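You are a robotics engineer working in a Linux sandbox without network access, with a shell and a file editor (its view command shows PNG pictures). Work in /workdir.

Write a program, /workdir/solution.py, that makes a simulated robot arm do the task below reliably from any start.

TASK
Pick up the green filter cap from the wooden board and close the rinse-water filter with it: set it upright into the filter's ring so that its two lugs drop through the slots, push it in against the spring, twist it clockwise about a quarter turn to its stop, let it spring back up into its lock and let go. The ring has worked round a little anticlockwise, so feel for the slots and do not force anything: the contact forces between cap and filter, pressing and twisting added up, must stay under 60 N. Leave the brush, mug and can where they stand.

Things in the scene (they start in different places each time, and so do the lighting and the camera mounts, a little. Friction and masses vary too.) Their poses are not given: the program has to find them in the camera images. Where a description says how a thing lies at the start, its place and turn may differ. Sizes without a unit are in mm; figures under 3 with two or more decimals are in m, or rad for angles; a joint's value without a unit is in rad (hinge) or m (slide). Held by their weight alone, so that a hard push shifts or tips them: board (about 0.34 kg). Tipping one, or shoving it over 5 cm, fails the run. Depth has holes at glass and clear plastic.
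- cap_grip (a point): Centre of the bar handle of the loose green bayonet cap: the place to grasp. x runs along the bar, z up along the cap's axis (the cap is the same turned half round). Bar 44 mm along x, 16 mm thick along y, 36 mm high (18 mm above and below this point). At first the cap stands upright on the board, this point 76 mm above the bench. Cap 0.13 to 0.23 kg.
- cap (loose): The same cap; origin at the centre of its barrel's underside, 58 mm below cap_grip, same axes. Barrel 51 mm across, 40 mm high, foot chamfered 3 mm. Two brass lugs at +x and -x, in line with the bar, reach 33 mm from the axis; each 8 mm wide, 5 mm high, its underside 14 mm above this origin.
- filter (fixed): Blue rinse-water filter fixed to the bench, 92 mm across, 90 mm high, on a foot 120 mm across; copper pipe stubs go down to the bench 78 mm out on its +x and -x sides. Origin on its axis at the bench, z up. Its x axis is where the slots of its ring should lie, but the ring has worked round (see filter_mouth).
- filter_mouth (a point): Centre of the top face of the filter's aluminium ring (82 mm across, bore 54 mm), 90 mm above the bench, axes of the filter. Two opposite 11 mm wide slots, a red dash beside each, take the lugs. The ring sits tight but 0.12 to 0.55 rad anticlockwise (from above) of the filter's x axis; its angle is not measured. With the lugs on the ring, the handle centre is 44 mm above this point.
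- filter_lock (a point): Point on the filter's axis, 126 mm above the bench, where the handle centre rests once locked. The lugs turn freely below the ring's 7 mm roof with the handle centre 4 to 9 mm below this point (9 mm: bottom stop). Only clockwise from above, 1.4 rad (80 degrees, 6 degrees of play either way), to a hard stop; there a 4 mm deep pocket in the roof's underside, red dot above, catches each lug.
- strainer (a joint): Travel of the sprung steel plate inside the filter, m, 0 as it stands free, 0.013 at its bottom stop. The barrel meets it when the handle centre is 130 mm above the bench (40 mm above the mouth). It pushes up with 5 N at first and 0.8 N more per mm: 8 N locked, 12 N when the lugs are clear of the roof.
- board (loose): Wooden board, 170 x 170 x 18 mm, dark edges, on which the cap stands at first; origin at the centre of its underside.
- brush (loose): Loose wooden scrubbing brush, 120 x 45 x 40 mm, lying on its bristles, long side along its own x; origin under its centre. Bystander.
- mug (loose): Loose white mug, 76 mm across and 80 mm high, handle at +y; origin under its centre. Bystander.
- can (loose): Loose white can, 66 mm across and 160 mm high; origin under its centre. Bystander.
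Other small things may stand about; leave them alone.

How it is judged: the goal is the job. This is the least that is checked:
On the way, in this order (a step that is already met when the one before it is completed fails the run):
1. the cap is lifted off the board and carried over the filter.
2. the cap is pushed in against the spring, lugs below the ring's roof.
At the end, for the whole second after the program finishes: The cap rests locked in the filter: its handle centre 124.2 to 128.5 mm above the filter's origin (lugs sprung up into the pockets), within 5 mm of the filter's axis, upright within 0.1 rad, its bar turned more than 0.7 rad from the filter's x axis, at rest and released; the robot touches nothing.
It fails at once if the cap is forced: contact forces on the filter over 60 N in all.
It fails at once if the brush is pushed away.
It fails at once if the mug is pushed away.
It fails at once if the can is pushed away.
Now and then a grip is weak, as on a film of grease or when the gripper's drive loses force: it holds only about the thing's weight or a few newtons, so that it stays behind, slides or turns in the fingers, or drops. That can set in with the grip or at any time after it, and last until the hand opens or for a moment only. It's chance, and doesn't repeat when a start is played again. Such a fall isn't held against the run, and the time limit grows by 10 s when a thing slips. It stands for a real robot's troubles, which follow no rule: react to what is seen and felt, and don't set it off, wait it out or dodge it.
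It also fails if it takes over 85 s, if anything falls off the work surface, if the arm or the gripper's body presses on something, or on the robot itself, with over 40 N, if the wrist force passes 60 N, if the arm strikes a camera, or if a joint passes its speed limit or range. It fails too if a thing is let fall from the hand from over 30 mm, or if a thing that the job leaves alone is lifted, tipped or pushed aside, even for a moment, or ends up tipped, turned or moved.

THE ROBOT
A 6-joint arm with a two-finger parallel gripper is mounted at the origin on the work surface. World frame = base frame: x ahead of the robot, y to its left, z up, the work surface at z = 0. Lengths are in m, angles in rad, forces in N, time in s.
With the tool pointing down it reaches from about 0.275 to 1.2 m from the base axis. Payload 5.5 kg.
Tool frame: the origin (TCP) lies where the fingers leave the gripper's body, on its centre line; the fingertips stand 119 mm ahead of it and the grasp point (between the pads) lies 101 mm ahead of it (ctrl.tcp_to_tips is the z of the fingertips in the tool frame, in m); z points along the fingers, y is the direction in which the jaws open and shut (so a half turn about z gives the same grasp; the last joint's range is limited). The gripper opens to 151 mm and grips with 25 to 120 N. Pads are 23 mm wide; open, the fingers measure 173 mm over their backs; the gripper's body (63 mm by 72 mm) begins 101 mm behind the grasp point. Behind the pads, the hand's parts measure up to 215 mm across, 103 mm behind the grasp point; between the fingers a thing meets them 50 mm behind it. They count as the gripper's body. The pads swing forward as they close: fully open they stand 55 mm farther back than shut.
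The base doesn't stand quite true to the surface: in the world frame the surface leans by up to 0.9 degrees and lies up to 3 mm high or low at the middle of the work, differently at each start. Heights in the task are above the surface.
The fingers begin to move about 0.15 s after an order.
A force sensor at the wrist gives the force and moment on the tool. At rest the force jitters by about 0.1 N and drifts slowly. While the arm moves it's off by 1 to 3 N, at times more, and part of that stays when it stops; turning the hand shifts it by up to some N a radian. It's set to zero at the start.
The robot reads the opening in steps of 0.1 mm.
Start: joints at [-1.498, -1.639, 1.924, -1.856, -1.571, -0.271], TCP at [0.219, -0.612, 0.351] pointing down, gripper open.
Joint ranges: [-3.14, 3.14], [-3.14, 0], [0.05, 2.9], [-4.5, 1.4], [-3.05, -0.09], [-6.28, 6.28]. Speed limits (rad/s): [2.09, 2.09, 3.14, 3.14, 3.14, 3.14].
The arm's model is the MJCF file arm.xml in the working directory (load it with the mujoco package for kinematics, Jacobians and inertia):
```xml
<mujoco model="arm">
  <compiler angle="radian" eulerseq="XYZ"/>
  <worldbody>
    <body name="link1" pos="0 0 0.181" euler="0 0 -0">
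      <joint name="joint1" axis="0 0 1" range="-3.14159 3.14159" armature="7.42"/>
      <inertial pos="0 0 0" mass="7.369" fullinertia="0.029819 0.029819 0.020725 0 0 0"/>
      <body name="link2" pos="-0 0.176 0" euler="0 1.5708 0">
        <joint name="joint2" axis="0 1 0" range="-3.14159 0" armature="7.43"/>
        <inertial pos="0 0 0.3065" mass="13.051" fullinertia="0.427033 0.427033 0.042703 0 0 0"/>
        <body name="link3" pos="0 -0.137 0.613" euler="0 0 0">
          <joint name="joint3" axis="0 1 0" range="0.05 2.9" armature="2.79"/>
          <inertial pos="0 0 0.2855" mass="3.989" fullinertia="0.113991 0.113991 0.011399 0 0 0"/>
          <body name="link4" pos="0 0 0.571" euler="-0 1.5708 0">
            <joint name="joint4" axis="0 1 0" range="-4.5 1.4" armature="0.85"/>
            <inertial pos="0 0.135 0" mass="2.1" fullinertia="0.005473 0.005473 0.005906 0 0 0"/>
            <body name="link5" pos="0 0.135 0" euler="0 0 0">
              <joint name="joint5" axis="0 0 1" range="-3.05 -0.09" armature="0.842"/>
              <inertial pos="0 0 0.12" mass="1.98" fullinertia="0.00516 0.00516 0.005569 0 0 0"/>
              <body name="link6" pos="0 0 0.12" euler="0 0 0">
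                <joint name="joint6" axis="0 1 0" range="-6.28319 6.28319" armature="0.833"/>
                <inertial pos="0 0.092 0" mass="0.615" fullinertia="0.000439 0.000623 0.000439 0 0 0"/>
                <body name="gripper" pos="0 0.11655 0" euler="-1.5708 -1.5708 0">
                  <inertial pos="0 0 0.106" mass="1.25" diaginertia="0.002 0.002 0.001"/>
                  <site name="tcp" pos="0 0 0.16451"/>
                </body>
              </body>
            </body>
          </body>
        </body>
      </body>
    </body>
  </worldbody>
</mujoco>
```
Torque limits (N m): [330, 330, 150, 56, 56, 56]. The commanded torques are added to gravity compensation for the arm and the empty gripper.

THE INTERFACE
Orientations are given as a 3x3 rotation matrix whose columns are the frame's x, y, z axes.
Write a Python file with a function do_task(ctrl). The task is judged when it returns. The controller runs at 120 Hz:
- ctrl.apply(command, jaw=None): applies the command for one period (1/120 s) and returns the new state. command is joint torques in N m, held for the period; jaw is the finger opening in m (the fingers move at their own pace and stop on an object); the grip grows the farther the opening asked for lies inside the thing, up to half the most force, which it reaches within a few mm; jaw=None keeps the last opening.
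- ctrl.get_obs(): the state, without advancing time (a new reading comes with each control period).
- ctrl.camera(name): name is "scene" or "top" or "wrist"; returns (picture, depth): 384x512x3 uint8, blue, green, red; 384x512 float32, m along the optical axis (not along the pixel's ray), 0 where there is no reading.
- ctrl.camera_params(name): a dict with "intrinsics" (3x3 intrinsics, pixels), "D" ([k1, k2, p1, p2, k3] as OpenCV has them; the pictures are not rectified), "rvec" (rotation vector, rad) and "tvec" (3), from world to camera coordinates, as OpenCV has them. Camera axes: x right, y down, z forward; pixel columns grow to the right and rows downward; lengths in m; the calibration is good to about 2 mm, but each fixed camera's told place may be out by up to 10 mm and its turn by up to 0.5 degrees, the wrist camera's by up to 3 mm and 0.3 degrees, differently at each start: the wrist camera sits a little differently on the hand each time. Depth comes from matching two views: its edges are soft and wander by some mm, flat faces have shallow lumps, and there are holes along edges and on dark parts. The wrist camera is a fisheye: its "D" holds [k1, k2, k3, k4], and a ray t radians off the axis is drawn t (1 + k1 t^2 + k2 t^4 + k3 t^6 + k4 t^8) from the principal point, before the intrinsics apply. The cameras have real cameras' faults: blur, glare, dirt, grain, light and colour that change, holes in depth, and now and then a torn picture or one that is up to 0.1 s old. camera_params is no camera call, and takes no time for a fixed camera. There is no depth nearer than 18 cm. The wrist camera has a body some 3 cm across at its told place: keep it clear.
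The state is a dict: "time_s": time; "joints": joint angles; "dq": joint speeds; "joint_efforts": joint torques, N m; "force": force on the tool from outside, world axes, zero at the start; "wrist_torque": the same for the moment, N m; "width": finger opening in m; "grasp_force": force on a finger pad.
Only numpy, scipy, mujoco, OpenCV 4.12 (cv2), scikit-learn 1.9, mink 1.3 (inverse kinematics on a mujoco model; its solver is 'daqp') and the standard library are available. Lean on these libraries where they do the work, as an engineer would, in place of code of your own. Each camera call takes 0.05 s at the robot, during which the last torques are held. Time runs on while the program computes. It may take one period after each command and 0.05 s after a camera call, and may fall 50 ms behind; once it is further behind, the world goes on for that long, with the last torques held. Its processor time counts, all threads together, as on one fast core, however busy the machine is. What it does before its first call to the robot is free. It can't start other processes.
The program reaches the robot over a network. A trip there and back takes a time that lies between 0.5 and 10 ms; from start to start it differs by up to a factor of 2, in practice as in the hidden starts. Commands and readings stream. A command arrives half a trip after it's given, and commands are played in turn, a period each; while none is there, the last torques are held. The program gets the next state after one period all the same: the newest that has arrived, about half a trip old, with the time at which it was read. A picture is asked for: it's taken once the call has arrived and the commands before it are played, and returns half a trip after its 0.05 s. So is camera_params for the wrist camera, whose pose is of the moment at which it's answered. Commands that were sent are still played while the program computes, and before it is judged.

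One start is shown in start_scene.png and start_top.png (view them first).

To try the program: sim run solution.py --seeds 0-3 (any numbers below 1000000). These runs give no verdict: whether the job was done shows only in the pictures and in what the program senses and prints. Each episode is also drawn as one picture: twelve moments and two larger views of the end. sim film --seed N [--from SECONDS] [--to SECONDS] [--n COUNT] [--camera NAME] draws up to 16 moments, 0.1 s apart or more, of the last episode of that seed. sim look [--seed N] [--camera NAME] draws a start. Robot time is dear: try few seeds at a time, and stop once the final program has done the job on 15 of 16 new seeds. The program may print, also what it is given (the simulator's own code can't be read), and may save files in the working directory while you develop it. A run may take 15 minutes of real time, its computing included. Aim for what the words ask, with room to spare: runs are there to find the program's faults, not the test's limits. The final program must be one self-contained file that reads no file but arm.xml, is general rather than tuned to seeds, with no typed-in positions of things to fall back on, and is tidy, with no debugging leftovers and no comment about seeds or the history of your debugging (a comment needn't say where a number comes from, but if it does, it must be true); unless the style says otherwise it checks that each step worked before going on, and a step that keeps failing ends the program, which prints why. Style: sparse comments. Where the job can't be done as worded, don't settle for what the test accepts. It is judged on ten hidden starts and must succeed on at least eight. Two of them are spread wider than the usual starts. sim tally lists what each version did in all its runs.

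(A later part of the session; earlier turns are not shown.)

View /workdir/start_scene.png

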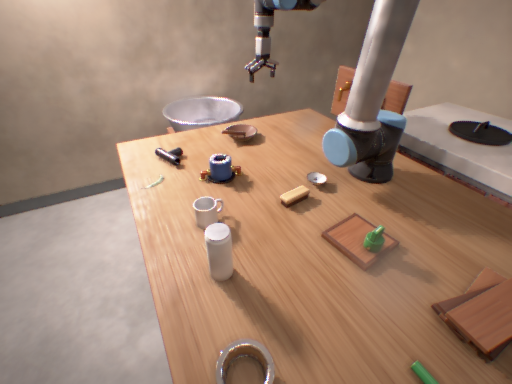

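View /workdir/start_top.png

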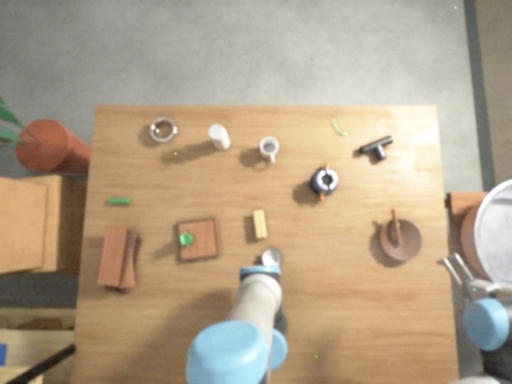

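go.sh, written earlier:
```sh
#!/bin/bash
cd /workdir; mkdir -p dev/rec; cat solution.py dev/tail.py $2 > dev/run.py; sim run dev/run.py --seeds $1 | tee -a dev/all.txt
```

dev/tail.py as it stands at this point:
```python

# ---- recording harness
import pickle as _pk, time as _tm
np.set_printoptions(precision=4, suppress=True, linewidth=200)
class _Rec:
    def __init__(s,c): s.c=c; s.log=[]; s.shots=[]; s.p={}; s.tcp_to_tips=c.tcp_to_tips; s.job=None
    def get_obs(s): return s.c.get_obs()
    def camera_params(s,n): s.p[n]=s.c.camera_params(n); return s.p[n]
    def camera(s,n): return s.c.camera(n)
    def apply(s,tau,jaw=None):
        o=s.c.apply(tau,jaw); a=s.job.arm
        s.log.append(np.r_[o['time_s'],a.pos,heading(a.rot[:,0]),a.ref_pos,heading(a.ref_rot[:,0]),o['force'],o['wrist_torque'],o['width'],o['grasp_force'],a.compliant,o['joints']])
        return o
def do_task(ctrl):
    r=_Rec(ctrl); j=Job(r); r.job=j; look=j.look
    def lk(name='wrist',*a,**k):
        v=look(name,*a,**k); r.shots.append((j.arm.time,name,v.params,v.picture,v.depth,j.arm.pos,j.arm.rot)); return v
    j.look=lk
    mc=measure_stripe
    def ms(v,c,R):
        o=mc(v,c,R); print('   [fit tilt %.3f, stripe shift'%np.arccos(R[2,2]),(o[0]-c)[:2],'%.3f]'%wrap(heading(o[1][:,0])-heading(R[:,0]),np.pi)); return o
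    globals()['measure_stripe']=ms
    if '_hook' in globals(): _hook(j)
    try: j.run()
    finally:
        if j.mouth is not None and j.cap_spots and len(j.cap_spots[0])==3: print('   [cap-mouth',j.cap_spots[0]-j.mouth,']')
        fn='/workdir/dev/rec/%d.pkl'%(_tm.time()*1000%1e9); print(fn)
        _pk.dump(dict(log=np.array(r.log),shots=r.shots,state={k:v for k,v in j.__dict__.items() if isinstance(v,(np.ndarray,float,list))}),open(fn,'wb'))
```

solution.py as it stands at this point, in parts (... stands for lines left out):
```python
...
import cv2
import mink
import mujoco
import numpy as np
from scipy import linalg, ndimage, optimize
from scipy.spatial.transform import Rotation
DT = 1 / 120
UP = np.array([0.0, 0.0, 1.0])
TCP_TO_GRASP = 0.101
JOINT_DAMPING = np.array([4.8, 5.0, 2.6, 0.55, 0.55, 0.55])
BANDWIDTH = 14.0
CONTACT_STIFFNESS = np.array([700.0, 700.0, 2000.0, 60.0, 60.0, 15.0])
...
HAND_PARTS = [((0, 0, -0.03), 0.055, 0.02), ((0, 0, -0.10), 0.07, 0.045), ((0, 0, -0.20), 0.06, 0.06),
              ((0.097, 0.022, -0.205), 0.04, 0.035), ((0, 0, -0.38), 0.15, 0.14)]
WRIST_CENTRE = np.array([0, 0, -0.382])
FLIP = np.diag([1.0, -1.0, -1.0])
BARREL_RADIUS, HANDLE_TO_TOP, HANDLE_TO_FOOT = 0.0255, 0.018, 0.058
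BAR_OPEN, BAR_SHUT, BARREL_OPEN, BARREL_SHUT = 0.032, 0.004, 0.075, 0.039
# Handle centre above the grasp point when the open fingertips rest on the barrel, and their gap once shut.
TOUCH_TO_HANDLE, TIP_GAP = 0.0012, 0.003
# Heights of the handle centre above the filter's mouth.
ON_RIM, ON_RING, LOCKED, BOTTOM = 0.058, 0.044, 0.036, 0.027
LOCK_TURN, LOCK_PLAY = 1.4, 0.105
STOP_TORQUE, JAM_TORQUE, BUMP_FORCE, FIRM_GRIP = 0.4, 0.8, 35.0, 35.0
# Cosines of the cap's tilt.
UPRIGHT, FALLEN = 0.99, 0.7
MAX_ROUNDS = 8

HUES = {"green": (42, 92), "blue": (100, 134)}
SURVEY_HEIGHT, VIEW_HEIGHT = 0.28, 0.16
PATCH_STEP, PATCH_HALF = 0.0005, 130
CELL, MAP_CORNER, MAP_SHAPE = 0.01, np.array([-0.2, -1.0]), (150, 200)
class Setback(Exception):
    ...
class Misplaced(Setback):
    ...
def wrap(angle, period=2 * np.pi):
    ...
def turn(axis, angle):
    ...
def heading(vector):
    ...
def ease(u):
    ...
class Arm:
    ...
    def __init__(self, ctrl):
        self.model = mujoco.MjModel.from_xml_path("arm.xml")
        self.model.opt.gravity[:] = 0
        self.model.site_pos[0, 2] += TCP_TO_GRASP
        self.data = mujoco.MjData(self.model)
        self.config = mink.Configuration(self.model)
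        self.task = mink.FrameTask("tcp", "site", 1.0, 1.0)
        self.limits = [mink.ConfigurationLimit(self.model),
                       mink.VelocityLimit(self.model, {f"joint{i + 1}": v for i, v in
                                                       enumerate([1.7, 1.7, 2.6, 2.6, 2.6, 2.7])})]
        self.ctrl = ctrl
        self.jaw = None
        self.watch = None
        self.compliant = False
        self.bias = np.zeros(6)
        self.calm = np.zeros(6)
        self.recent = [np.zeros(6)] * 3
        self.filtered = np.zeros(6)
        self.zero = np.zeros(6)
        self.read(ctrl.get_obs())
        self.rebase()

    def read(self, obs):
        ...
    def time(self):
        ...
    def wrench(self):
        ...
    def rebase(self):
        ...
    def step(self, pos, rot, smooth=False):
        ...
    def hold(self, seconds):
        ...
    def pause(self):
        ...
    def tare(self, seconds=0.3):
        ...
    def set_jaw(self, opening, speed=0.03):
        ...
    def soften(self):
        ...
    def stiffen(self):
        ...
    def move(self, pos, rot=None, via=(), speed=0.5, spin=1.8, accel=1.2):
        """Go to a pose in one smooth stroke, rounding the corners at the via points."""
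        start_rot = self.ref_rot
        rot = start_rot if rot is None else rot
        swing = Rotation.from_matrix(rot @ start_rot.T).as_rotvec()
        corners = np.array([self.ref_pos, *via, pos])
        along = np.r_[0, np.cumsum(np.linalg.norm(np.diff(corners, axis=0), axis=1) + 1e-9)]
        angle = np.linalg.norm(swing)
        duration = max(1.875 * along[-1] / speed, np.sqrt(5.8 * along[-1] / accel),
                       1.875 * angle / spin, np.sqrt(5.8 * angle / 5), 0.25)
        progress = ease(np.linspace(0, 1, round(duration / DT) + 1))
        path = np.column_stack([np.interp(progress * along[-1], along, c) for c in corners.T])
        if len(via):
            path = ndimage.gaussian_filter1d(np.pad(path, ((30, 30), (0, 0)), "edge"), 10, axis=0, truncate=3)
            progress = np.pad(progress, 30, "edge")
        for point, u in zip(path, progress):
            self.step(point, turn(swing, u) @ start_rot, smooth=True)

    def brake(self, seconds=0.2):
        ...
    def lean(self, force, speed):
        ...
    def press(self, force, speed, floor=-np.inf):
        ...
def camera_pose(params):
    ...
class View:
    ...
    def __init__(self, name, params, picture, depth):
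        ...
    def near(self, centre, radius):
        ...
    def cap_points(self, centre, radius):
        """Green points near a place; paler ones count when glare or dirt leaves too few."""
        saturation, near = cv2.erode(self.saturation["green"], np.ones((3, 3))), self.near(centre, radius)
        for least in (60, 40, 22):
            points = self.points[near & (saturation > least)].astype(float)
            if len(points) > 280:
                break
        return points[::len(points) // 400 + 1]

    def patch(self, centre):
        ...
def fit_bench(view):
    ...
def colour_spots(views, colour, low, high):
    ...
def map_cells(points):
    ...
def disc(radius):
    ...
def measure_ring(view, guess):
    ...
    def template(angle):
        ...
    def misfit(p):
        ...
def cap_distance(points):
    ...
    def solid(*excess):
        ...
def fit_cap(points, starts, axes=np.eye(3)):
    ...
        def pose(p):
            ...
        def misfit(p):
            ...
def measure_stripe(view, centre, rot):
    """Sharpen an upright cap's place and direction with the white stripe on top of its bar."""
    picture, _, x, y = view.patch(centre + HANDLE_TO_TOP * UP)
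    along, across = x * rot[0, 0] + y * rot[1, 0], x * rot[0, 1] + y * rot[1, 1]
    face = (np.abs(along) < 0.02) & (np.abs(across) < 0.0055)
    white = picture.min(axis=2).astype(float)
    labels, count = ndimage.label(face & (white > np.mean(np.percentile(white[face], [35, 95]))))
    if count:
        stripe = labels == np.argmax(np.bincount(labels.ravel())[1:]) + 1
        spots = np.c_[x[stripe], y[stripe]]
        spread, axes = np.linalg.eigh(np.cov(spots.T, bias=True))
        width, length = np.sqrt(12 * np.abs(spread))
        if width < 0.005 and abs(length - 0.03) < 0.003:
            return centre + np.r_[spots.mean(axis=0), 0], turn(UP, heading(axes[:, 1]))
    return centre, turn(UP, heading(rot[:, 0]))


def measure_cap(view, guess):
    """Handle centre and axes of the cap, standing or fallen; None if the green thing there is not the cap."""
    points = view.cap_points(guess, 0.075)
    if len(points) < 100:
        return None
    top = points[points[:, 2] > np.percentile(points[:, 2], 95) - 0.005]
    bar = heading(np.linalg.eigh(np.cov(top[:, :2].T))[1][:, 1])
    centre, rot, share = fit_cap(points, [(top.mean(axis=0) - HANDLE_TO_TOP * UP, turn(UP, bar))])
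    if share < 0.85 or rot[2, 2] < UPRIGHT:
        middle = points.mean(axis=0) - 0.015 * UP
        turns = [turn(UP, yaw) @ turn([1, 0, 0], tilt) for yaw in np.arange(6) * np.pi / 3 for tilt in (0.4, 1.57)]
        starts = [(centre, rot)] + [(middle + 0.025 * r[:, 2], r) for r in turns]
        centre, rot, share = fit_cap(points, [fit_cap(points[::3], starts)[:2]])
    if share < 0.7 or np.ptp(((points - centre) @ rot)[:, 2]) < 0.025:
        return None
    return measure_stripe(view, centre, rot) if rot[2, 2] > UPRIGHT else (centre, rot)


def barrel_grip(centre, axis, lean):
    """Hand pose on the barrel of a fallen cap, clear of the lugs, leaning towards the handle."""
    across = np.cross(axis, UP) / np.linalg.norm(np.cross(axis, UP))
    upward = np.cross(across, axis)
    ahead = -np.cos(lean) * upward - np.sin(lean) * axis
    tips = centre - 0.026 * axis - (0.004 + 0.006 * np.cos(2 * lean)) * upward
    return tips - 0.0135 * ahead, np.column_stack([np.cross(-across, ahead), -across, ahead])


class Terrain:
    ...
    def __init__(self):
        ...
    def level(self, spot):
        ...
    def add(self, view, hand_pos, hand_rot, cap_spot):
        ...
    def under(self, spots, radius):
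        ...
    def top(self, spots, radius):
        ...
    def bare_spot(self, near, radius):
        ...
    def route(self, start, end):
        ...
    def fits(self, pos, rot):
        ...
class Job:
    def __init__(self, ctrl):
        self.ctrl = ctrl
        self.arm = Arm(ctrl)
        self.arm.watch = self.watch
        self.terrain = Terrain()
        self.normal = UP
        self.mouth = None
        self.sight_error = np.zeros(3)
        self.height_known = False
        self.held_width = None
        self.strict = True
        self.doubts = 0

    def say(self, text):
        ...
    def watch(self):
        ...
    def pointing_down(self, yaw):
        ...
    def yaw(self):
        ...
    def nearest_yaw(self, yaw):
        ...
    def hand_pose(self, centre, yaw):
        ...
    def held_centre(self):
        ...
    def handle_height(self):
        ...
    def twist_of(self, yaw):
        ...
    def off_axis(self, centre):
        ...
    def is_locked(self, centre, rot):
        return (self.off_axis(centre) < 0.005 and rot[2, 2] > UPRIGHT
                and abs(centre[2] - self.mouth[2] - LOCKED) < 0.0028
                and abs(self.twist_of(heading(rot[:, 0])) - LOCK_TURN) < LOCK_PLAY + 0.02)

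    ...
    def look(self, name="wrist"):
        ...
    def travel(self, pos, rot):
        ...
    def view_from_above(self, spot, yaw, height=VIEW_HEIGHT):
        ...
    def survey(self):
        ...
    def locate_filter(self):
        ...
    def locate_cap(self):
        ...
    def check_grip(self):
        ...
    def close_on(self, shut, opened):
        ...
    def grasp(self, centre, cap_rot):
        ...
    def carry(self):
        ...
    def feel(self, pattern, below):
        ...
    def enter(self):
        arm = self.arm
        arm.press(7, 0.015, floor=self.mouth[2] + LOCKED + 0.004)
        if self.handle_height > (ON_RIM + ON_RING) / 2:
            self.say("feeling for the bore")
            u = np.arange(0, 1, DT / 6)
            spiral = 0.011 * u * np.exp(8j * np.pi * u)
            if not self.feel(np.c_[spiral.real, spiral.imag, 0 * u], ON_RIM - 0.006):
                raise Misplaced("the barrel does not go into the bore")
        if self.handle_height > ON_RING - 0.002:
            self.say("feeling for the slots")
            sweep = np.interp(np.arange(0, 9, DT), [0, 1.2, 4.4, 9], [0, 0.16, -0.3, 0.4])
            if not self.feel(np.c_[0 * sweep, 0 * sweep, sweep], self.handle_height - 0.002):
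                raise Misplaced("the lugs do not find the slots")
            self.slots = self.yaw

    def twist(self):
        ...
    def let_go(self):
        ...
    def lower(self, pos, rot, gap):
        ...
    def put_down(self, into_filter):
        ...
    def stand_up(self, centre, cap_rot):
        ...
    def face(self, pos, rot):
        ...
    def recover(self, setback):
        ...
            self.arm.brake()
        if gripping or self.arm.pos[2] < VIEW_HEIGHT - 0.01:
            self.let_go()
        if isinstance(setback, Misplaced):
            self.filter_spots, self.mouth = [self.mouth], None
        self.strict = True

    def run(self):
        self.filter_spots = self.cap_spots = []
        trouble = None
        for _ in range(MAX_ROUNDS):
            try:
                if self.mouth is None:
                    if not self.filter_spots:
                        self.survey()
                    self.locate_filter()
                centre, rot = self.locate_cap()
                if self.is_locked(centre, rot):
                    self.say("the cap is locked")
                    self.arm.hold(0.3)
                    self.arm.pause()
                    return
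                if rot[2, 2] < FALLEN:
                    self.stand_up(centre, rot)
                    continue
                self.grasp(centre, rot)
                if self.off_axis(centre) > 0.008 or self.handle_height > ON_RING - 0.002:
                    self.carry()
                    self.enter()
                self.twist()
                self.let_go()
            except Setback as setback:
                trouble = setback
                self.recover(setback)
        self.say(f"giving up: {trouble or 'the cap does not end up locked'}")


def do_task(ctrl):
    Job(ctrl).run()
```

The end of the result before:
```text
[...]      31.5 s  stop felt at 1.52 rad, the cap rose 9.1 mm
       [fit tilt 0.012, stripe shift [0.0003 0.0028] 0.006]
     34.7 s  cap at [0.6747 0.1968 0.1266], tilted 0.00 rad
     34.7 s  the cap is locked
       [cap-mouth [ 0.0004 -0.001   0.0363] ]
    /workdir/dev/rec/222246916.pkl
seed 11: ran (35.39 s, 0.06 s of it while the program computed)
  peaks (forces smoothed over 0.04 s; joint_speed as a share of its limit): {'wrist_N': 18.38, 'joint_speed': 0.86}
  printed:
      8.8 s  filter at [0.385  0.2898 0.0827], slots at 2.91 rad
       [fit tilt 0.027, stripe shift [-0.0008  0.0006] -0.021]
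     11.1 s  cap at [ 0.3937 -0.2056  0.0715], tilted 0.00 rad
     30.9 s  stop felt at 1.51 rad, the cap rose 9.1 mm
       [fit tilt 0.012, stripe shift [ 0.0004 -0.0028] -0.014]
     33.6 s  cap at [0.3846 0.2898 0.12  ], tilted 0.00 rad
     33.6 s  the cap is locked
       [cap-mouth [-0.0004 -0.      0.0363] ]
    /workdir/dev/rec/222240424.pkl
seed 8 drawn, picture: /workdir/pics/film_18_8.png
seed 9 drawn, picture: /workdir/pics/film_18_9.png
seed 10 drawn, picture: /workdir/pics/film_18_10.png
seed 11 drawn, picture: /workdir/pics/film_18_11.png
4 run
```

```bash
cd /workdir; python - <<'E'
s=open('solution.py').read()
a=s.index("    picture, _, x, y = view.patch(centre + HANDLE_TO_TOP * UP)");b=s.index("def measure_cap")
s=s[:a]+'''    picture, _, x, y = view.patch(centre + HANDLE_TO_TOP * UP)
    white = picture.min(axis=2).astype(float)
    middle, bar = np.zeros(2), heading(rot[:, 0])
    for _ in range(3):
        local = (x - middle[0] + 1j * (y - middle[1])) * np.exp(-1j * bar)
        face = (np.abs(local.real) < 0.02) & (np.abs(local.imag) < 0.0055)
        labels, _ = ndimage.label(face & (white >= np.mean(np.percentile(white[face], [35, 95]))))
        stripe = labels == np.argmax(np.bincount(labels.ravel())[1:]) + 1
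        spots = np.c_[x[stripe], y[stripe]]
        spread, axes = np.linalg.eigh(np.cov(spots.T, bias=True))
        middle, bar = spots.mean(axis=0), heading(axes[:, 1])
    width, length = np.sqrt(12 * np.abs(spread))
    if width < 0.005 and abs(length - 0.03) < 0.003:
        return centre + np.r_[middle, 0], turn(UP, bar)
    return centre, turn(UP, heading(rot[:, 0]))


'''+s[b:]
open('solution.py','w').write(s)
E
cat > dev/h_err.py <<'E'
def _hook(j):
    c=j.carry; n=[0]
    def carry():
        if not n[0]: j.slots+=0.22; j.mouth[:2]+=[0.005,-0.004]
        n[0]+=1; c()
    j.carry=carry
    e=j.enter
    def enter():
        e(); print('   [entered',j.held_centre-j.mouth,j.slots,']')
    j.enter=enter
E
cat > dev/h_weak.py <<'E'
def _hook(j):
    a=j.arm; rd=a.read; st=dict(n=0,on=False)
    def read(o):
        o=dict(o)
        if j.held_width is not None:
            if st['n']==0 and j.off_axis(a.pos)<0.2: st.update(n=1,on=True)
            elif st['n']==1 and not st['on'] and j.off_axis(a.pos)<0.03: st.update(n=2,on=True)
            elif st['n']==2 and not st['on'] and j.handle_height<.035 and j.twist_of(j.yaw)>.7: st.update(n=3,on=True)
        if o['width']>.02: st['on']=False
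        if st['on']: o['grasp_force']=min(o['grasp_force'],12.)
        rd(o)
    a.read=read
E
cat > dev/h_top.py <<'E'
def _hook(j):
    c=j.carry; n=[0]
    def carry():
        if n[0]: return c()
        n[0]=1; a=j.arm; j.strict=False
        a.move(a.ref_pos+.04*UP); a.stiffen()
        spot=j.terrain.bare_spot(a.pos*[1,.3,1],.09)
        a.move(np.r_[spot[:2],a.ref_pos[2]+.03])
        rot=turn(a.rot[:,0],_SGN*0.95)@a.ref_rot
        a.move(spot+.075*UP,rot,spin=1)
        a.hold(.2);a.soften();a.press(2,.02)
        j.held_width=None;a.jaw=.1;a.hold(.8);a.stiffen();a.move(a.ref_pos-.05*a.rot[:,2]+.06*UP);a.jaw=BAR_OPEN
        a.move(a.ref_pos+.03*UP,j.pointing_down(heading(rot[:,0])));j.cap_spots=[spot];j.strict=True
        raise Setback('TEST: toppled')
    j.carry=carry
_SGN=1
E
dev/go.sh 9 dev/h_err.py; dev/go.sh 10 dev/h_weak.py; dev/go.sh 9 dev/h_top.py
```

```text
seed 9: stopped at 85.00 s: out of time (85.0 s)
  peaks (forces smoothed over 0.04 s; joint_speed as a share of its limit): {'wrist_N': 19.91, 'joint_speed': 0.72}
  printed:
      9.1 s  filter at [ 0.5514 -0.0953  0.0913], slots at 0.75 rad
       [fit tilt 0.009, stripe shift [-0.0019 -0.0023] 0.080]
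     10.7 s  cap at [0.4982 0.1639 0.077 ], tilted 0.00 rad
     20.1 s  feeling for the bore
     24.7 s  feeling for the slots
       [entered [-0.0058  0.0038  0.0376] -2.3676713577724455 ]
     37.4 s  stop felt at 1.53 rad, the cap rose 9.1 mm
       [fit tilt 0.002, stripe shift [ 0.0019 -0.0023] 0.037]
     40.1 s  cap at [ 0.5516 -0.0952  0.1252], tilted 0.00 rad
     48.6 s  stop felt at 1.52 rad, the cap rose 9.1 mm
       [fit tilt 0.004, stripe shift [-0.0027  0.0008] 0.037]
     51.3 s  cap at [ 0.5518 -0.0951  0.1252], tilted 0.00 rad
     59.9 s  stop felt at 1.53 rad, the cap rose 9.1 mm
       [fit tilt 0.018, stripe shift [-0.0024  0.0005] -0.043]
     62.6 s  cap at [ 0.5519 -0.095   0.1251], tilted 0.00 rad
     71.1 s  stop felt at 1.52 rad, the cap rose 9.1 mm
       [fit tilt 0.013, stripe shift [ 0.0019 -0.0019] -0.026]
     73.8 s  cap at [ 0.5518 -0.095   0.1252], tilted 0.00 rad
     78.0 s  weak grip (31 N), gripping again
     84.8 s  stop felt at 1.52 rad, the cap rose 9.2 mm
       [cap-mouth [-0.0047  0.0042  0.0189] ]
    /workdir/dev/rec/222414779.pkl
seed 9 drawn, picture: /workdir/pics/film_19_9.png
1 run
seed 10: ran (79.69 s, 0.06 s of it while the program computed)
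  peaks (forces smoothed over 0.04 s; joint_speed as a share of its limit): {'wrist_N': 25.65, 'joint_speed': 0.84}
  printed:
      9.0 s  filter at [0.6743 0.1978 0.0889], slots at 0.10 rad
     11.3 s  cap at [ 0.5907 -0.2907  0.0665], tilted 2.07 rad
     11.3 s  standing the fallen cap up
     15.9 s  the hand met unexpected resistance
       [fit tilt 0.024, stripe shift [0.0029 0.0013] 0.007]
       [fit tilt 0.012, stripe shift [-0.0025 -0.0017] -0.006]
     21.1 s  cap at [ 0.599  -0.2992  0.0733], tilted 0.00 rad
     28.9 s  the grip has gone weak or is sliding (12 N)
       [fit tilt 0.008, stripe shift [0.003  0.0013] 0.048]
     33.4 s  cap at [0.6362 0.0447 0.0581], tilted 0.00 rad
     39.7 s  the grip has gone weak or is sliding (12 N)
       [fit tilt 0.006, stripe shift [-0.0025  0.0005] 0.015]
     44.6 s  cap at [0.6759 0.1986 0.1306], tilted 0.00 rad
     52.6 s  the grip has gone weak or is sliding (12 N)
       [fit tilt 0.001, stripe shift [ 0.0014 -0.0019] 0.061]
     56.1 s  cap at [0.676  0.1981 0.1227], tilted 0.00 rad
     60.8 s  the grip has gone weak or is sliding (19 N)
       [fit tilt 0.004, stripe shift [ 0.0013 -0.0018] 0.032]
     64.3 s  cap at [0.6761 0.198  0.1226], tilted 0.00 rad
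     74.7 s  stop felt at 1.51 rad, the cap rose 9.1 mm
       [fit tilt 0.013, stripe shift [-0.      0.0029] 0.061]
     77.9 s  cap at [0.6754 0.1983 0.1267], tilted 0.00 rad
     77.9 s  the cap is locked
       [cap-mouth [0.0011 0.0004 0.0364] ]
    /workdir/dev/rec/222550711.pkl
seed 10 drawn, picture: /workdir/pics/film_20_10.png
1 run
seed 9: ran (76.84 s, 0.08 s of it while the program computed)
  peaks (forces smoothed over 0.04 s; joint_speed as a share of its limit): {'wrist_N': 17.72, 'joint_speed': 0.72}
  printed:
      9.1 s  filter at [ 0.5514 -0.0953  0.0913], slots at 0.75 rad
       [fit tilt 0.009, stripe shift [-0.0019 -0.0023] 0.080]
     10.7 s  cap at [0.4982 0.1639 0.077 ], tilted 0.00 rad
     23.9 s  TEST: toppled
     25.7 s  cap at [0.6671 0.1434 0.0219], tilted 1.56 rad
     25.7 s  standing the fallen cap up
       [fit tilt 0.015, stripe shift [-0.0004 -0.0024] 0.036]
     40.5 s  cap at [0.6664 0.1448 0.0547], tilted 0.00 rad
     46.2 s  the grip has gone weak or is sliding (27 N)
       [fit tilt 0.020, stripe shift [0.0003 0.0011] 0.037]
     51.0 s  cap at [0.6657 0.1442 0.055 ], tilted 0.00 rad
     55.9 s  weak grip (10 N), gripping again
     72.3 s  stop felt at 1.51 rad, the cap rose 9.1 mm
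       [fit tilt 0.005, stripe shift [-0.0014 -0.0001] 0.006]
     75.1 s  cap at [ 0.5524 -0.0953  0.1251], tilted 0.00 rad
     75.1 s  the cap is locked
       [cap-mouth [ 0.001  -0.0001  0.0366] ]
    /workdir/dev/rec/222683226.pkl
seed 9 drawn, picture: /workdir/pics/film_21_9.png
1 run
```

```bash
cd /workdir; cat > dev/fit2.py <<'E'
import sys,pickle,glob;sys.path.insert(0,'/workdir')
from solution import *
np.set_printoptions(precision=3,suppress=True)
T=[]
for f,i,c in [('222550711',5,[.597,-.3,.073]),('222246916',5,[.597,-.3,.073]),('222251520',5,[.5156,-.2578,.0768]),('222683226',6,[.667,.143,.02])]:
    S=pickle.load(open(f'dev/rec/{f}.pkl','rb'))['shots'];v=View(*S[i][1:5]);c=np.array(c)
    P=v.cap_points(c,.075)
    pic,h,x,y=v.patch(c+.018*UP);hc=cv2.applyColorMap(np.uint8(np.clip(np.nan_to_num(h+.08)/.1,0,1)*255),cv2.COLORMAP_TURBO)
    top = P[P[:, 2] > np.percentile(P[:, 2], 95) - 0.005]
    bar = heading(np.linalg.eigh(np.cov(top[:, :2].T))[1][:, 1])
    ce,R,sh=fit_cap(P,[(top.mean(0)-.018*UP,turn(UP,bar))]);print(len(P),ce,R[2,2],sh,np.percentile(cap_distance((P-ce)@R),[2,10,25,50,75,90,98])*1e3)
    im=np.zeros_like(pic);L=(P-ce)@R
    for p in L: cv2.circle(im,(int(130+p[1]*2000),int(60-p[2]*2000)),1,(255,255,255))
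    T.append(np.hstack([pic,hc,im]))
cv2.imwrite('dev/a.png',np.vstack([np.hstack(T[:2]),np.hstack(T[2:])]))
E
python dev/fit2.py; sim film --seed 9 --from 25 --to 41 --n 16
```

View /workdir/dev/a.png

View /workdir/pics/part_2_9.png

```text
254 [ 0.607 -0.307  0.112] 0.9975182678586467 0.5275590551181102 [-11.52   -7.102  -4.46   -1.089   0.574   2.989  78.474]
250 [ 0.595 -0.303  0.073] 0.999266460351484 0.896 [ -2.838  -1.081  -0.552   0.02    0.77    2.353 119.812]
272 [ 0.518 -0.269  0.116] 0.9993160211231615 0.5441176470588235 [-9.331 -5.645 -3.578 -0.934  0.44   3.888 76.3  ]
395 [0.68  0.121 0.037] 0.7150511987240121 0.6329113924050633 [-5.799 -4.182 -2.267 -0.061  2.419  4.508  6.715]
picture: /workdir/pics/part_2_9.png
```

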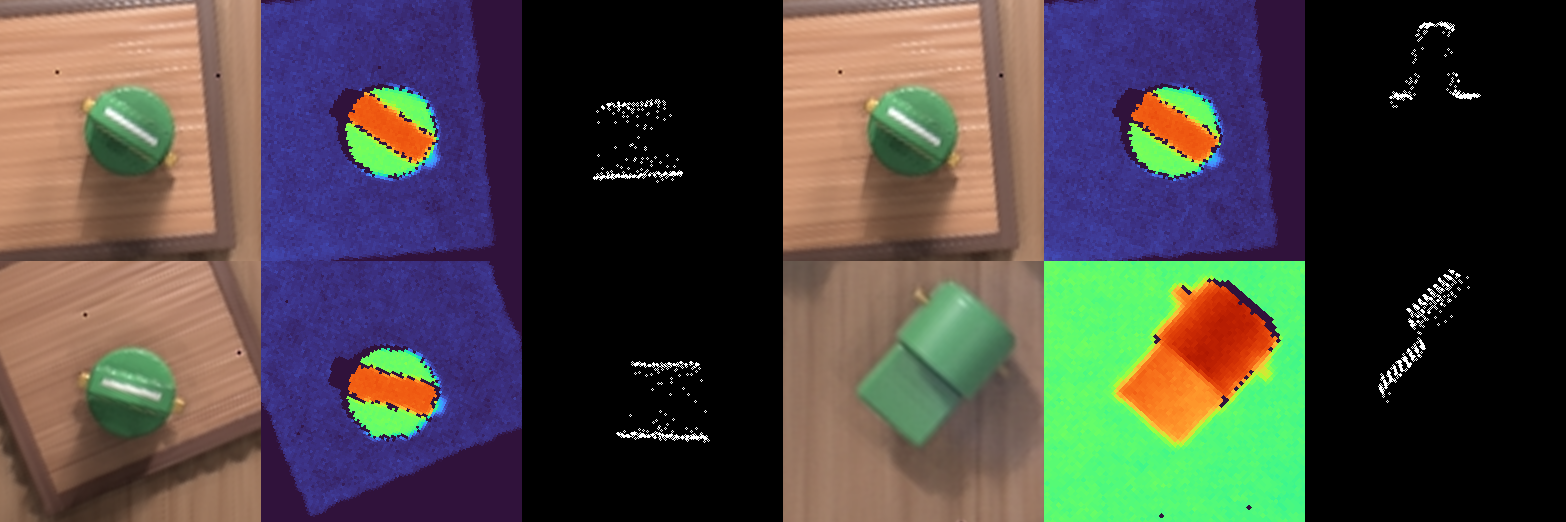

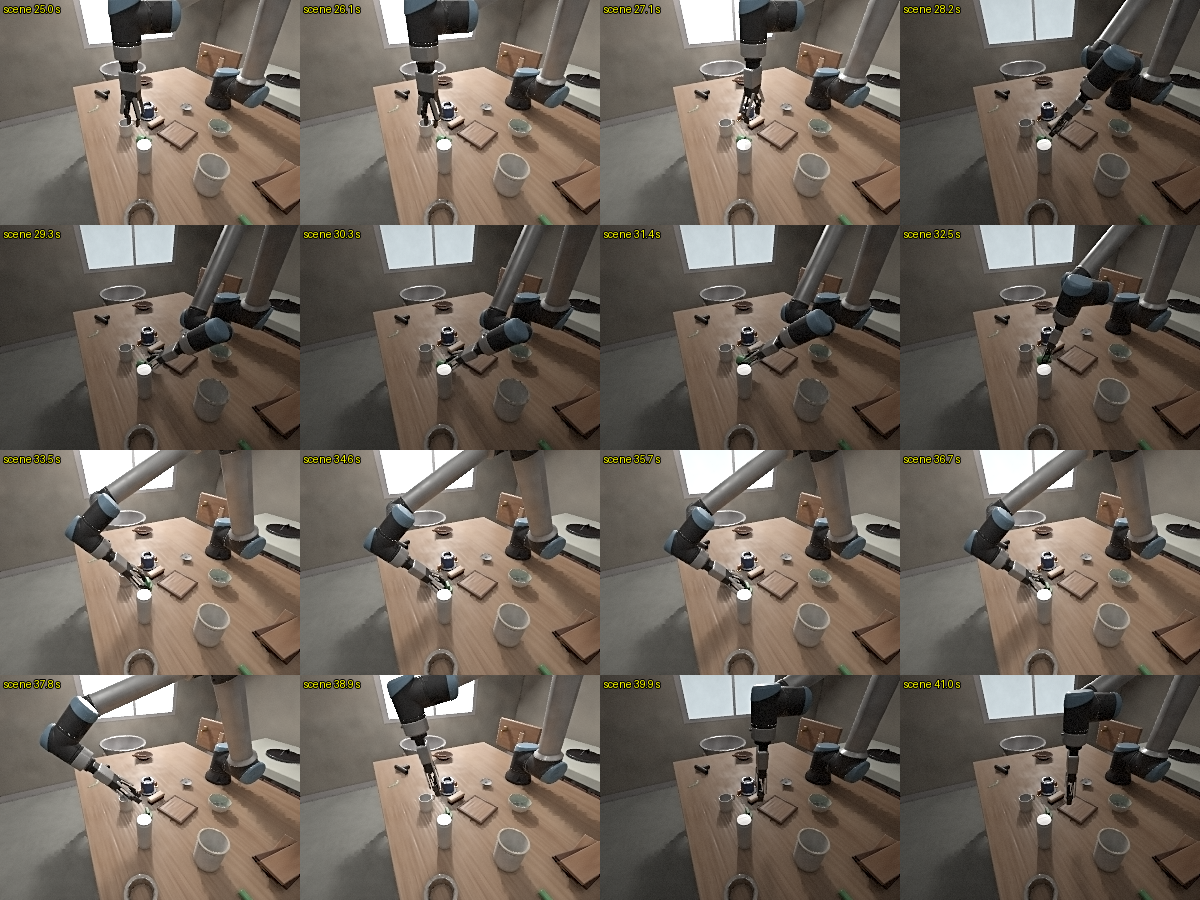

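```bash
cd /workdir; python - <<'E'
s=open('solution.py').read()
def rep(a,b):
    global s
    assert a in s,a
    s=s.replace(a,b)
rep('''            if len(points) > 280:
                break
''','''            if len(points):
                points = points[np.linalg.norm(points - np.median(points, axis=0), axis=1) < 0.058]
            if len(points) > 280:
                break
''')
rep('''        return centre + np.r_[middle, 0], turn(UP, bar)
    return centre, turn(UP, heading(rot[:, 0]))
''','''        return centre + np.r_[middle, 0], turn(UP, bar)
    return None
''')
rep('''"""Sharpen an upright cap's place and direction with the white stripe on top of its bar."""''','''"""An upright cap's pose from the white stripe on top of its bar, or None if that is not seen."""''')
a=s.index("    if share < 0.85 or");b=s.index("def barrel_grip")
s=s[:a]+'''    if share > 0.7 and rot[2, 2] > UPRIGHT and (cap := measure_stripe(view, centre, rot)):
        return cap
    middle = points.mean(axis=0) - 0.015 * UP
    turns = [turn(UP, yaw) @ turn([1, 0, 0], tilt) for yaw in np.arange(6) * np.pi / 3 for tilt in (0.2, 1.57)]
    starts = [(centre, rot)] + [(middle + 0.025 * r[:, 2], r) for r in turns]
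    centre, rot, share = fit_cap(points, [fit_cap(points[::3], starts)[:2]])
    if share < 0.75 or np.ptp(((points - centre) @ rot)[:, 2]) < 0.025:
        return None
    if rot[2, 2] > UPRIGHT:
        return measure_stripe(view, centre, rot) or (centre, turn(UP, heading(rot[:, 0])))
    return centre, rot


'''+s[b:]
rep('''"site", 1.0, 1.0)''','''"site", 10.0, 1.0)''')
rep("0.8, 35.0, 35.0","0.8, 35.0, 48.0")
rep('''                raise Misplaced("the barrel does not go into the bore")
''','''                raise Misplaced("the barrel does not go into the bore")
            self.mouth[:2] = self.held_centre[:2]
''')
rep("self.off_axis(centre) < 0.005 and rot","self.off_axis(centre) < 0.008 and rot")
a=s.index("    def run(self):");b=s.index("def do_task")
s=s[:a]+'''    def run(self):
        trouble, locks_felt, left_locked = "the cap does not end up locked", 0, False
        for _ in range(MAX_ROUNDS):
            try:
                if self.mouth is None:
                    if not self.filter_spots:
                        self.survey()
                    self.locate_filter()
                centre, rot = self.locate_cap()
                if self.is_locked(centre, rot):
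                    return "the cap is locked"
                if left_locked and locks_felt > 1:
                    return "stopping: the cap was twice felt to lock, but does not look locked"
                left_locked = False
                if rot[2, 2] < FALLEN:
                    self.stand_up(centre, rot)
                    continue
                self.grasp(centre, rot)
                if self.off_axis(centre) > 0.008 or self.handle_height > ON_RING - 0.002:
                    self.carry()
                    self.enter()
                self.twist()
                self.let_go()
                locks_felt, left_locked = locks_felt + 1, True
            except Setback as setback:
                trouble = setback
                self.recover(setback)
                if left_locked:
                    return "stopping: the cap was felt to lock, but that cannot be confirmed by sight"
        return f"giving up: {trouble}"


def do_task(ctrl):
    job = Job(ctrl)
    job.say(job.run())
    job.arm.hold(0.3)
    job.arm.pause()
'''
rep('''        self.mouth = None
        self.sight_error = np.zeros(3)
        self.height_known = False
        self.held_width = None
''','''        self.filter_spots, self.cap_spots = [], []
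        self.mouth = self.slots = self.camera_offset = None
        self.sight_error = np.zeros(3)
        self.height_known = False
        self.held_width = self.grip_pos = self.grip_rot = self.origin = None
''')
open('solution.py','w').write(s)
t=open('dev/tail.py').read()
t=t.replace("try: j.run()","try: j.say(j.run()); j.arm.hold(.3); j.arm.pause()")
t=t.replace("o=mc(v,c,R); print(","o=mc(v,c,R); print('   [no stripe]') if o is None else 0 and print(")
open('dev/tail.py','w').write(t)
E
python - <<'E'
import sys,pickle,glob;sys.path.insert(0,'/workdir')
from solution import *
np.set_printoptions(precision=4,suppress=True)
for f in sorted(glob.glob('/workdir/dev/rec/2222*.pkl')+glob.glob('/workdir/dev/rec/222[4-6]*.pkl')):
    o=pickle.load(open(f,'rb'));L=o['log'];e=np.linalg.norm(L[:,1:4]-L[:,5:8],axis=1)*(L[:,17]==0);k=e.argmax()
    h=(L[:,15]<.0145)&(L[:,15]>.012);h=ndimage.binary_erosion(h,iterations=25)
    v=abs(np.diff(L[:,18:24],axis=0)/np.diff(L[:,0])[:,None])
    print(f[-13:],'err',e[k].round(4),L[k,0],'gf',L[h,16].min().round(1),L[h,15].min(),L[h,15].max(),'Mz',abs(L[:,14]).max().round(2),'v',v.max(0).round(1),L[v[:,5].argmax(),0],'q6',L[:,23].min().round(1),L[:,23].max().round(1))
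    S=o['shots']
    if '222550711' in f or '222251520' in f: print(measure_cap(View(*S[5][1:5]),[.597,-.3] if '5507' in f else [.5156,-.2578])[0])
    if '222683226' in f: print(measure_cap(View(*S[6][1:5]),[.667,.143]))
E
```

```text
222240424.pkl err 0.0172 4.325 gf 59.6 0.013899 0.013899 Mz 0.46 v [1.3 0.9 0.4 0.8 0.1 2.7] 4.425 q6 -3.1 2.1
222242683.pkl err 0.0042 2.0083 gf 59.6 0.013899 0.013899 Mz 0.42 v [1.1 0.6 0.4 0.4 0.  2.3] 4.425 q6 -2.1 3.4
222246916.pkl err 0.0042 10.3167 gf 59.6 0.013899 0.013899 Mz 0.52 v [1.  0.5 0.4 0.4 0.  2.4] 4.375 q6 -2.6 1.5
222251520.pkl err 0.0045 4.2 gf 59.7 0.013899 0.013899 Mz 0.43 v [1.2 0.6 0.4 0.6 0.  2.7] 4.0917 q6 -2.9 1.4
[ 0.5159 -0.259   0.0767]
222414779.pkl err 0.0042 2.0083 gf 59.5 0.013899 0.013899 Mz 0.44 v [1.1 0.6 0.4 0.4 0.1 2.3] 4.425 q6 -2.1 3.4
222550711.pkl err 0.0195 15.9833 gf 59.5 0.013899 0.014012 Mz 3.33 v [1.  1.7 0.9 2.7 0.7 2.4] 4.375 q6 -2.6 1.5
[ 0.5956 -0.3031  0.0731]
222683226.pkl err 0.0042 2.0083 gf 59.6 0.012995 0.013899 Mz 0.46 v [1.1 0.7 0.9 1.6 1.6 2.3] 4.425 q6 -2.1 3.4
(array([0.6659, 0.1443, 0.0246]), array([[-0.7536,  0.1622, -0.637 ],
       [-0.6247,  0.1246,  0.7708],
       [ 0.2044,  0.9789,  0.0074]]))
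```

```bash
cd /workdir; python - <<'E'
s=open('solution.py').read()
a="        angle = np.linalg.norm(swing)\n"
assert a in s
s=s.replace(a,"        base_turn = wrap(heading(pos) - heading(self.ref_pos))\n        angle = max(np.linalg.norm(swing), abs(swing[2] - base_turn))\n").replace("spin=1.8","spin=2.0")
open('solution.py','w').write(s)
E
dev/go.sh 12-19 | grep -v drawn
```

```text
seed 12: ran (39.19 s)
  peaks (forces smoothed over 0.04 s; joint_speed as a share of its limit): {'wrist_N': 17.46, 'joint_speed': 0.65}
  printed:
     10.8 s  filter at [ 0.5778 -0.2851  0.0939], slots at 3.05 rad
     13.6 s  cap at [0.4481 0.3089 0.0746], tilted 0.00 rad
     34.7 s  stop felt at 1.51 rad, the cap rose 9.2 mm
     37.4 s  cap at [ 0.577  -0.2848  0.1287], tilted 0.00 rad
     37.4 s  the cap is locked
       [cap-mouth [-0.0008  0.0003  0.0364] ]
    /workdir/dev/rec/222815842.pkl
seed 13: ran (37.18 s)
  peaks (forces smoothed over 0.04 s; joint_speed as a share of its limit): {'wrist_N': 17.77, 'joint_speed': 0.64}
  printed:
      9.3 s  filter at [ 0.4913 -0.2718  0.0925], slots at 0.08 rad
     11.9 s  cap at [0.5742 0.2915 0.0806], tilted 0.00 rad
     32.7 s  stop felt at 1.51 rad, the cap rose 9.4 mm
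     35.4 s  cap at [ 0.492  -0.2723  0.1251], tilted 0.00 rad
     35.4 s  the cap is locked
       [cap-mouth [ 0.0007 -0.0005  0.0367] ]
    /workdir/dev/rec/222818775.pkl
seed 14: ran (34.95 s)
  peaks (forces smoothed over 0.04 s; joint_speed as a share of its limit): {'wrist_N': 18.36, 'joint_speed': 0.64}
  printed:
      9.6 s  filter at [ 0.6085 -0.09    0.0898], slots at 0.80 rad
     11.3 s  cap at [0.6529 0.2313 0.0745], tilted 0.00 rad
     30.4 s  stop felt at 1.51 rad, the cap rose 9.1 mm
     33.2 s  cap at [ 0.6078 -0.0896  0.126 ], tilted 0.00 rad
     33.2 s  the cap is locked
       [cap-mouth [-0.0007  0.0004  0.0363] ]
    /workdir/dev/rec/222808198.pkl
seed 15: ran (35.03 s)
  peaks (forces smoothed over 0.04 s; joint_speed as a share of its limit): {'wrist_N': 18.53, 'joint_speed': 0.66}
  printed:
      9.0 s  filter at [0.4507 0.1551 0.0893], slots at 0.08 rad
     11.0 s  cap at [ 0.5968 -0.2693  0.0712], tilted 0.00 rad
     30.5 s  stop felt at 1.51 rad, the cap rose 9.2 mm
     33.2 s  cap at [0.4504 0.1537 0.1239], tilted 0.00 rad
     33.2 s  the cap is locked
       [cap-mouth [-0.0003 -0.0014  0.0363] ]
    /workdir/dev/rec/222808683.pkl
seed 16: ran (38.98 s)
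  peaks (forces smoothed over 0.04 s; joint_speed as a share of its limit): {'wrist_N': 18.04, 'joint_speed': 0.64}
  printed:
     10.5 s  filter at [ 0.6169 -0.3124  0.0951], slots at 0.27 rad
     13.2 s  cap at [0.4302 0.2742 0.0785], tilted 0.00 rad
     34.5 s  stop felt at 1.51 rad, the cap rose 9.1 mm
     37.2 s  cap at [ 0.6175 -0.3131  0.1296], tilted 0.00 rad
     37.2 s  the cap is locked
       [cap-mouth [ 0.0006 -0.0006  0.0365] ]
    /workdir/dev/rec/222866561.pkl
seed 17: ran (34.5 s, 0.05 s of it while the program computed)
  peaks (forces smoothed over 0.04 s; joint_speed as a share of its limit): {'wrist_N': 18.22, 'joint_speed': 0.68}
  printed:
      9.9 s  filter at [0.5082 0.208  0.0943], slots at 0.42 rad
     11.5 s  cap at [ 0.4812 -0.0534  0.0775], tilted 0.00 rad
     30.0 s  stop felt at 1.50 rad, the cap rose 9.1 mm
     32.7 s  cap at [0.5079 0.2068 0.1284], tilted 0.00 rad
     32.7 s  the cap is locked
       [cap-mouth [-0.0003 -0.0012  0.0363] ]
    /workdir/dev/rec/222859240.pkl
seed 18: ran (34.52 s)
  peaks (forces smoothed over 0.04 s; joint_speed as a share of its limit): {'wrist_N': 18.66, 'joint_speed': 0.64}
  printed:
      9.4 s  filter at [ 0.5601 -0.1014  0.0928], slots at 0.09 rad
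     11.1 s  cap at [0.5598 0.1989 0.0799], tilted 0.00 rad
     30.0 s  stop felt at 1.51 rad, the cap rose 9.1 mm
     32.7 s  cap at [ 0.5594 -0.1022  0.1269], tilted 0.00 rad
     32.7 s  the cap is locked
       [cap-mouth [-0.0007 -0.0008  0.0364] ]
    /workdir/dev/rec/222864192.pkl
seed 19: ran (35.61 s)
  peaks (forces smoothed over 0.04 s; joint_speed as a share of its limit): {'wrist_N': 18.63, 'joint_speed': 0.64}
  printed:
      9.6 s  filter at [ 0.4268 -0.1045  0.0874], slots at 3.08 rad
     11.5 s  cap at [0.5926 0.257  0.0779], tilted 0.00 rad
     31.1 s  stop felt at 1.50 rad, the cap rose 9.2 mm
     33.8 s  cap at [ 0.4264 -0.1055  0.1232], tilted 0.00 rad
     33.8 s  the cap is locked
       [cap-mouth [-0.0004 -0.001   0.0364] ]
    /workdir/dev/rec/222873258.pkl
8 run
```

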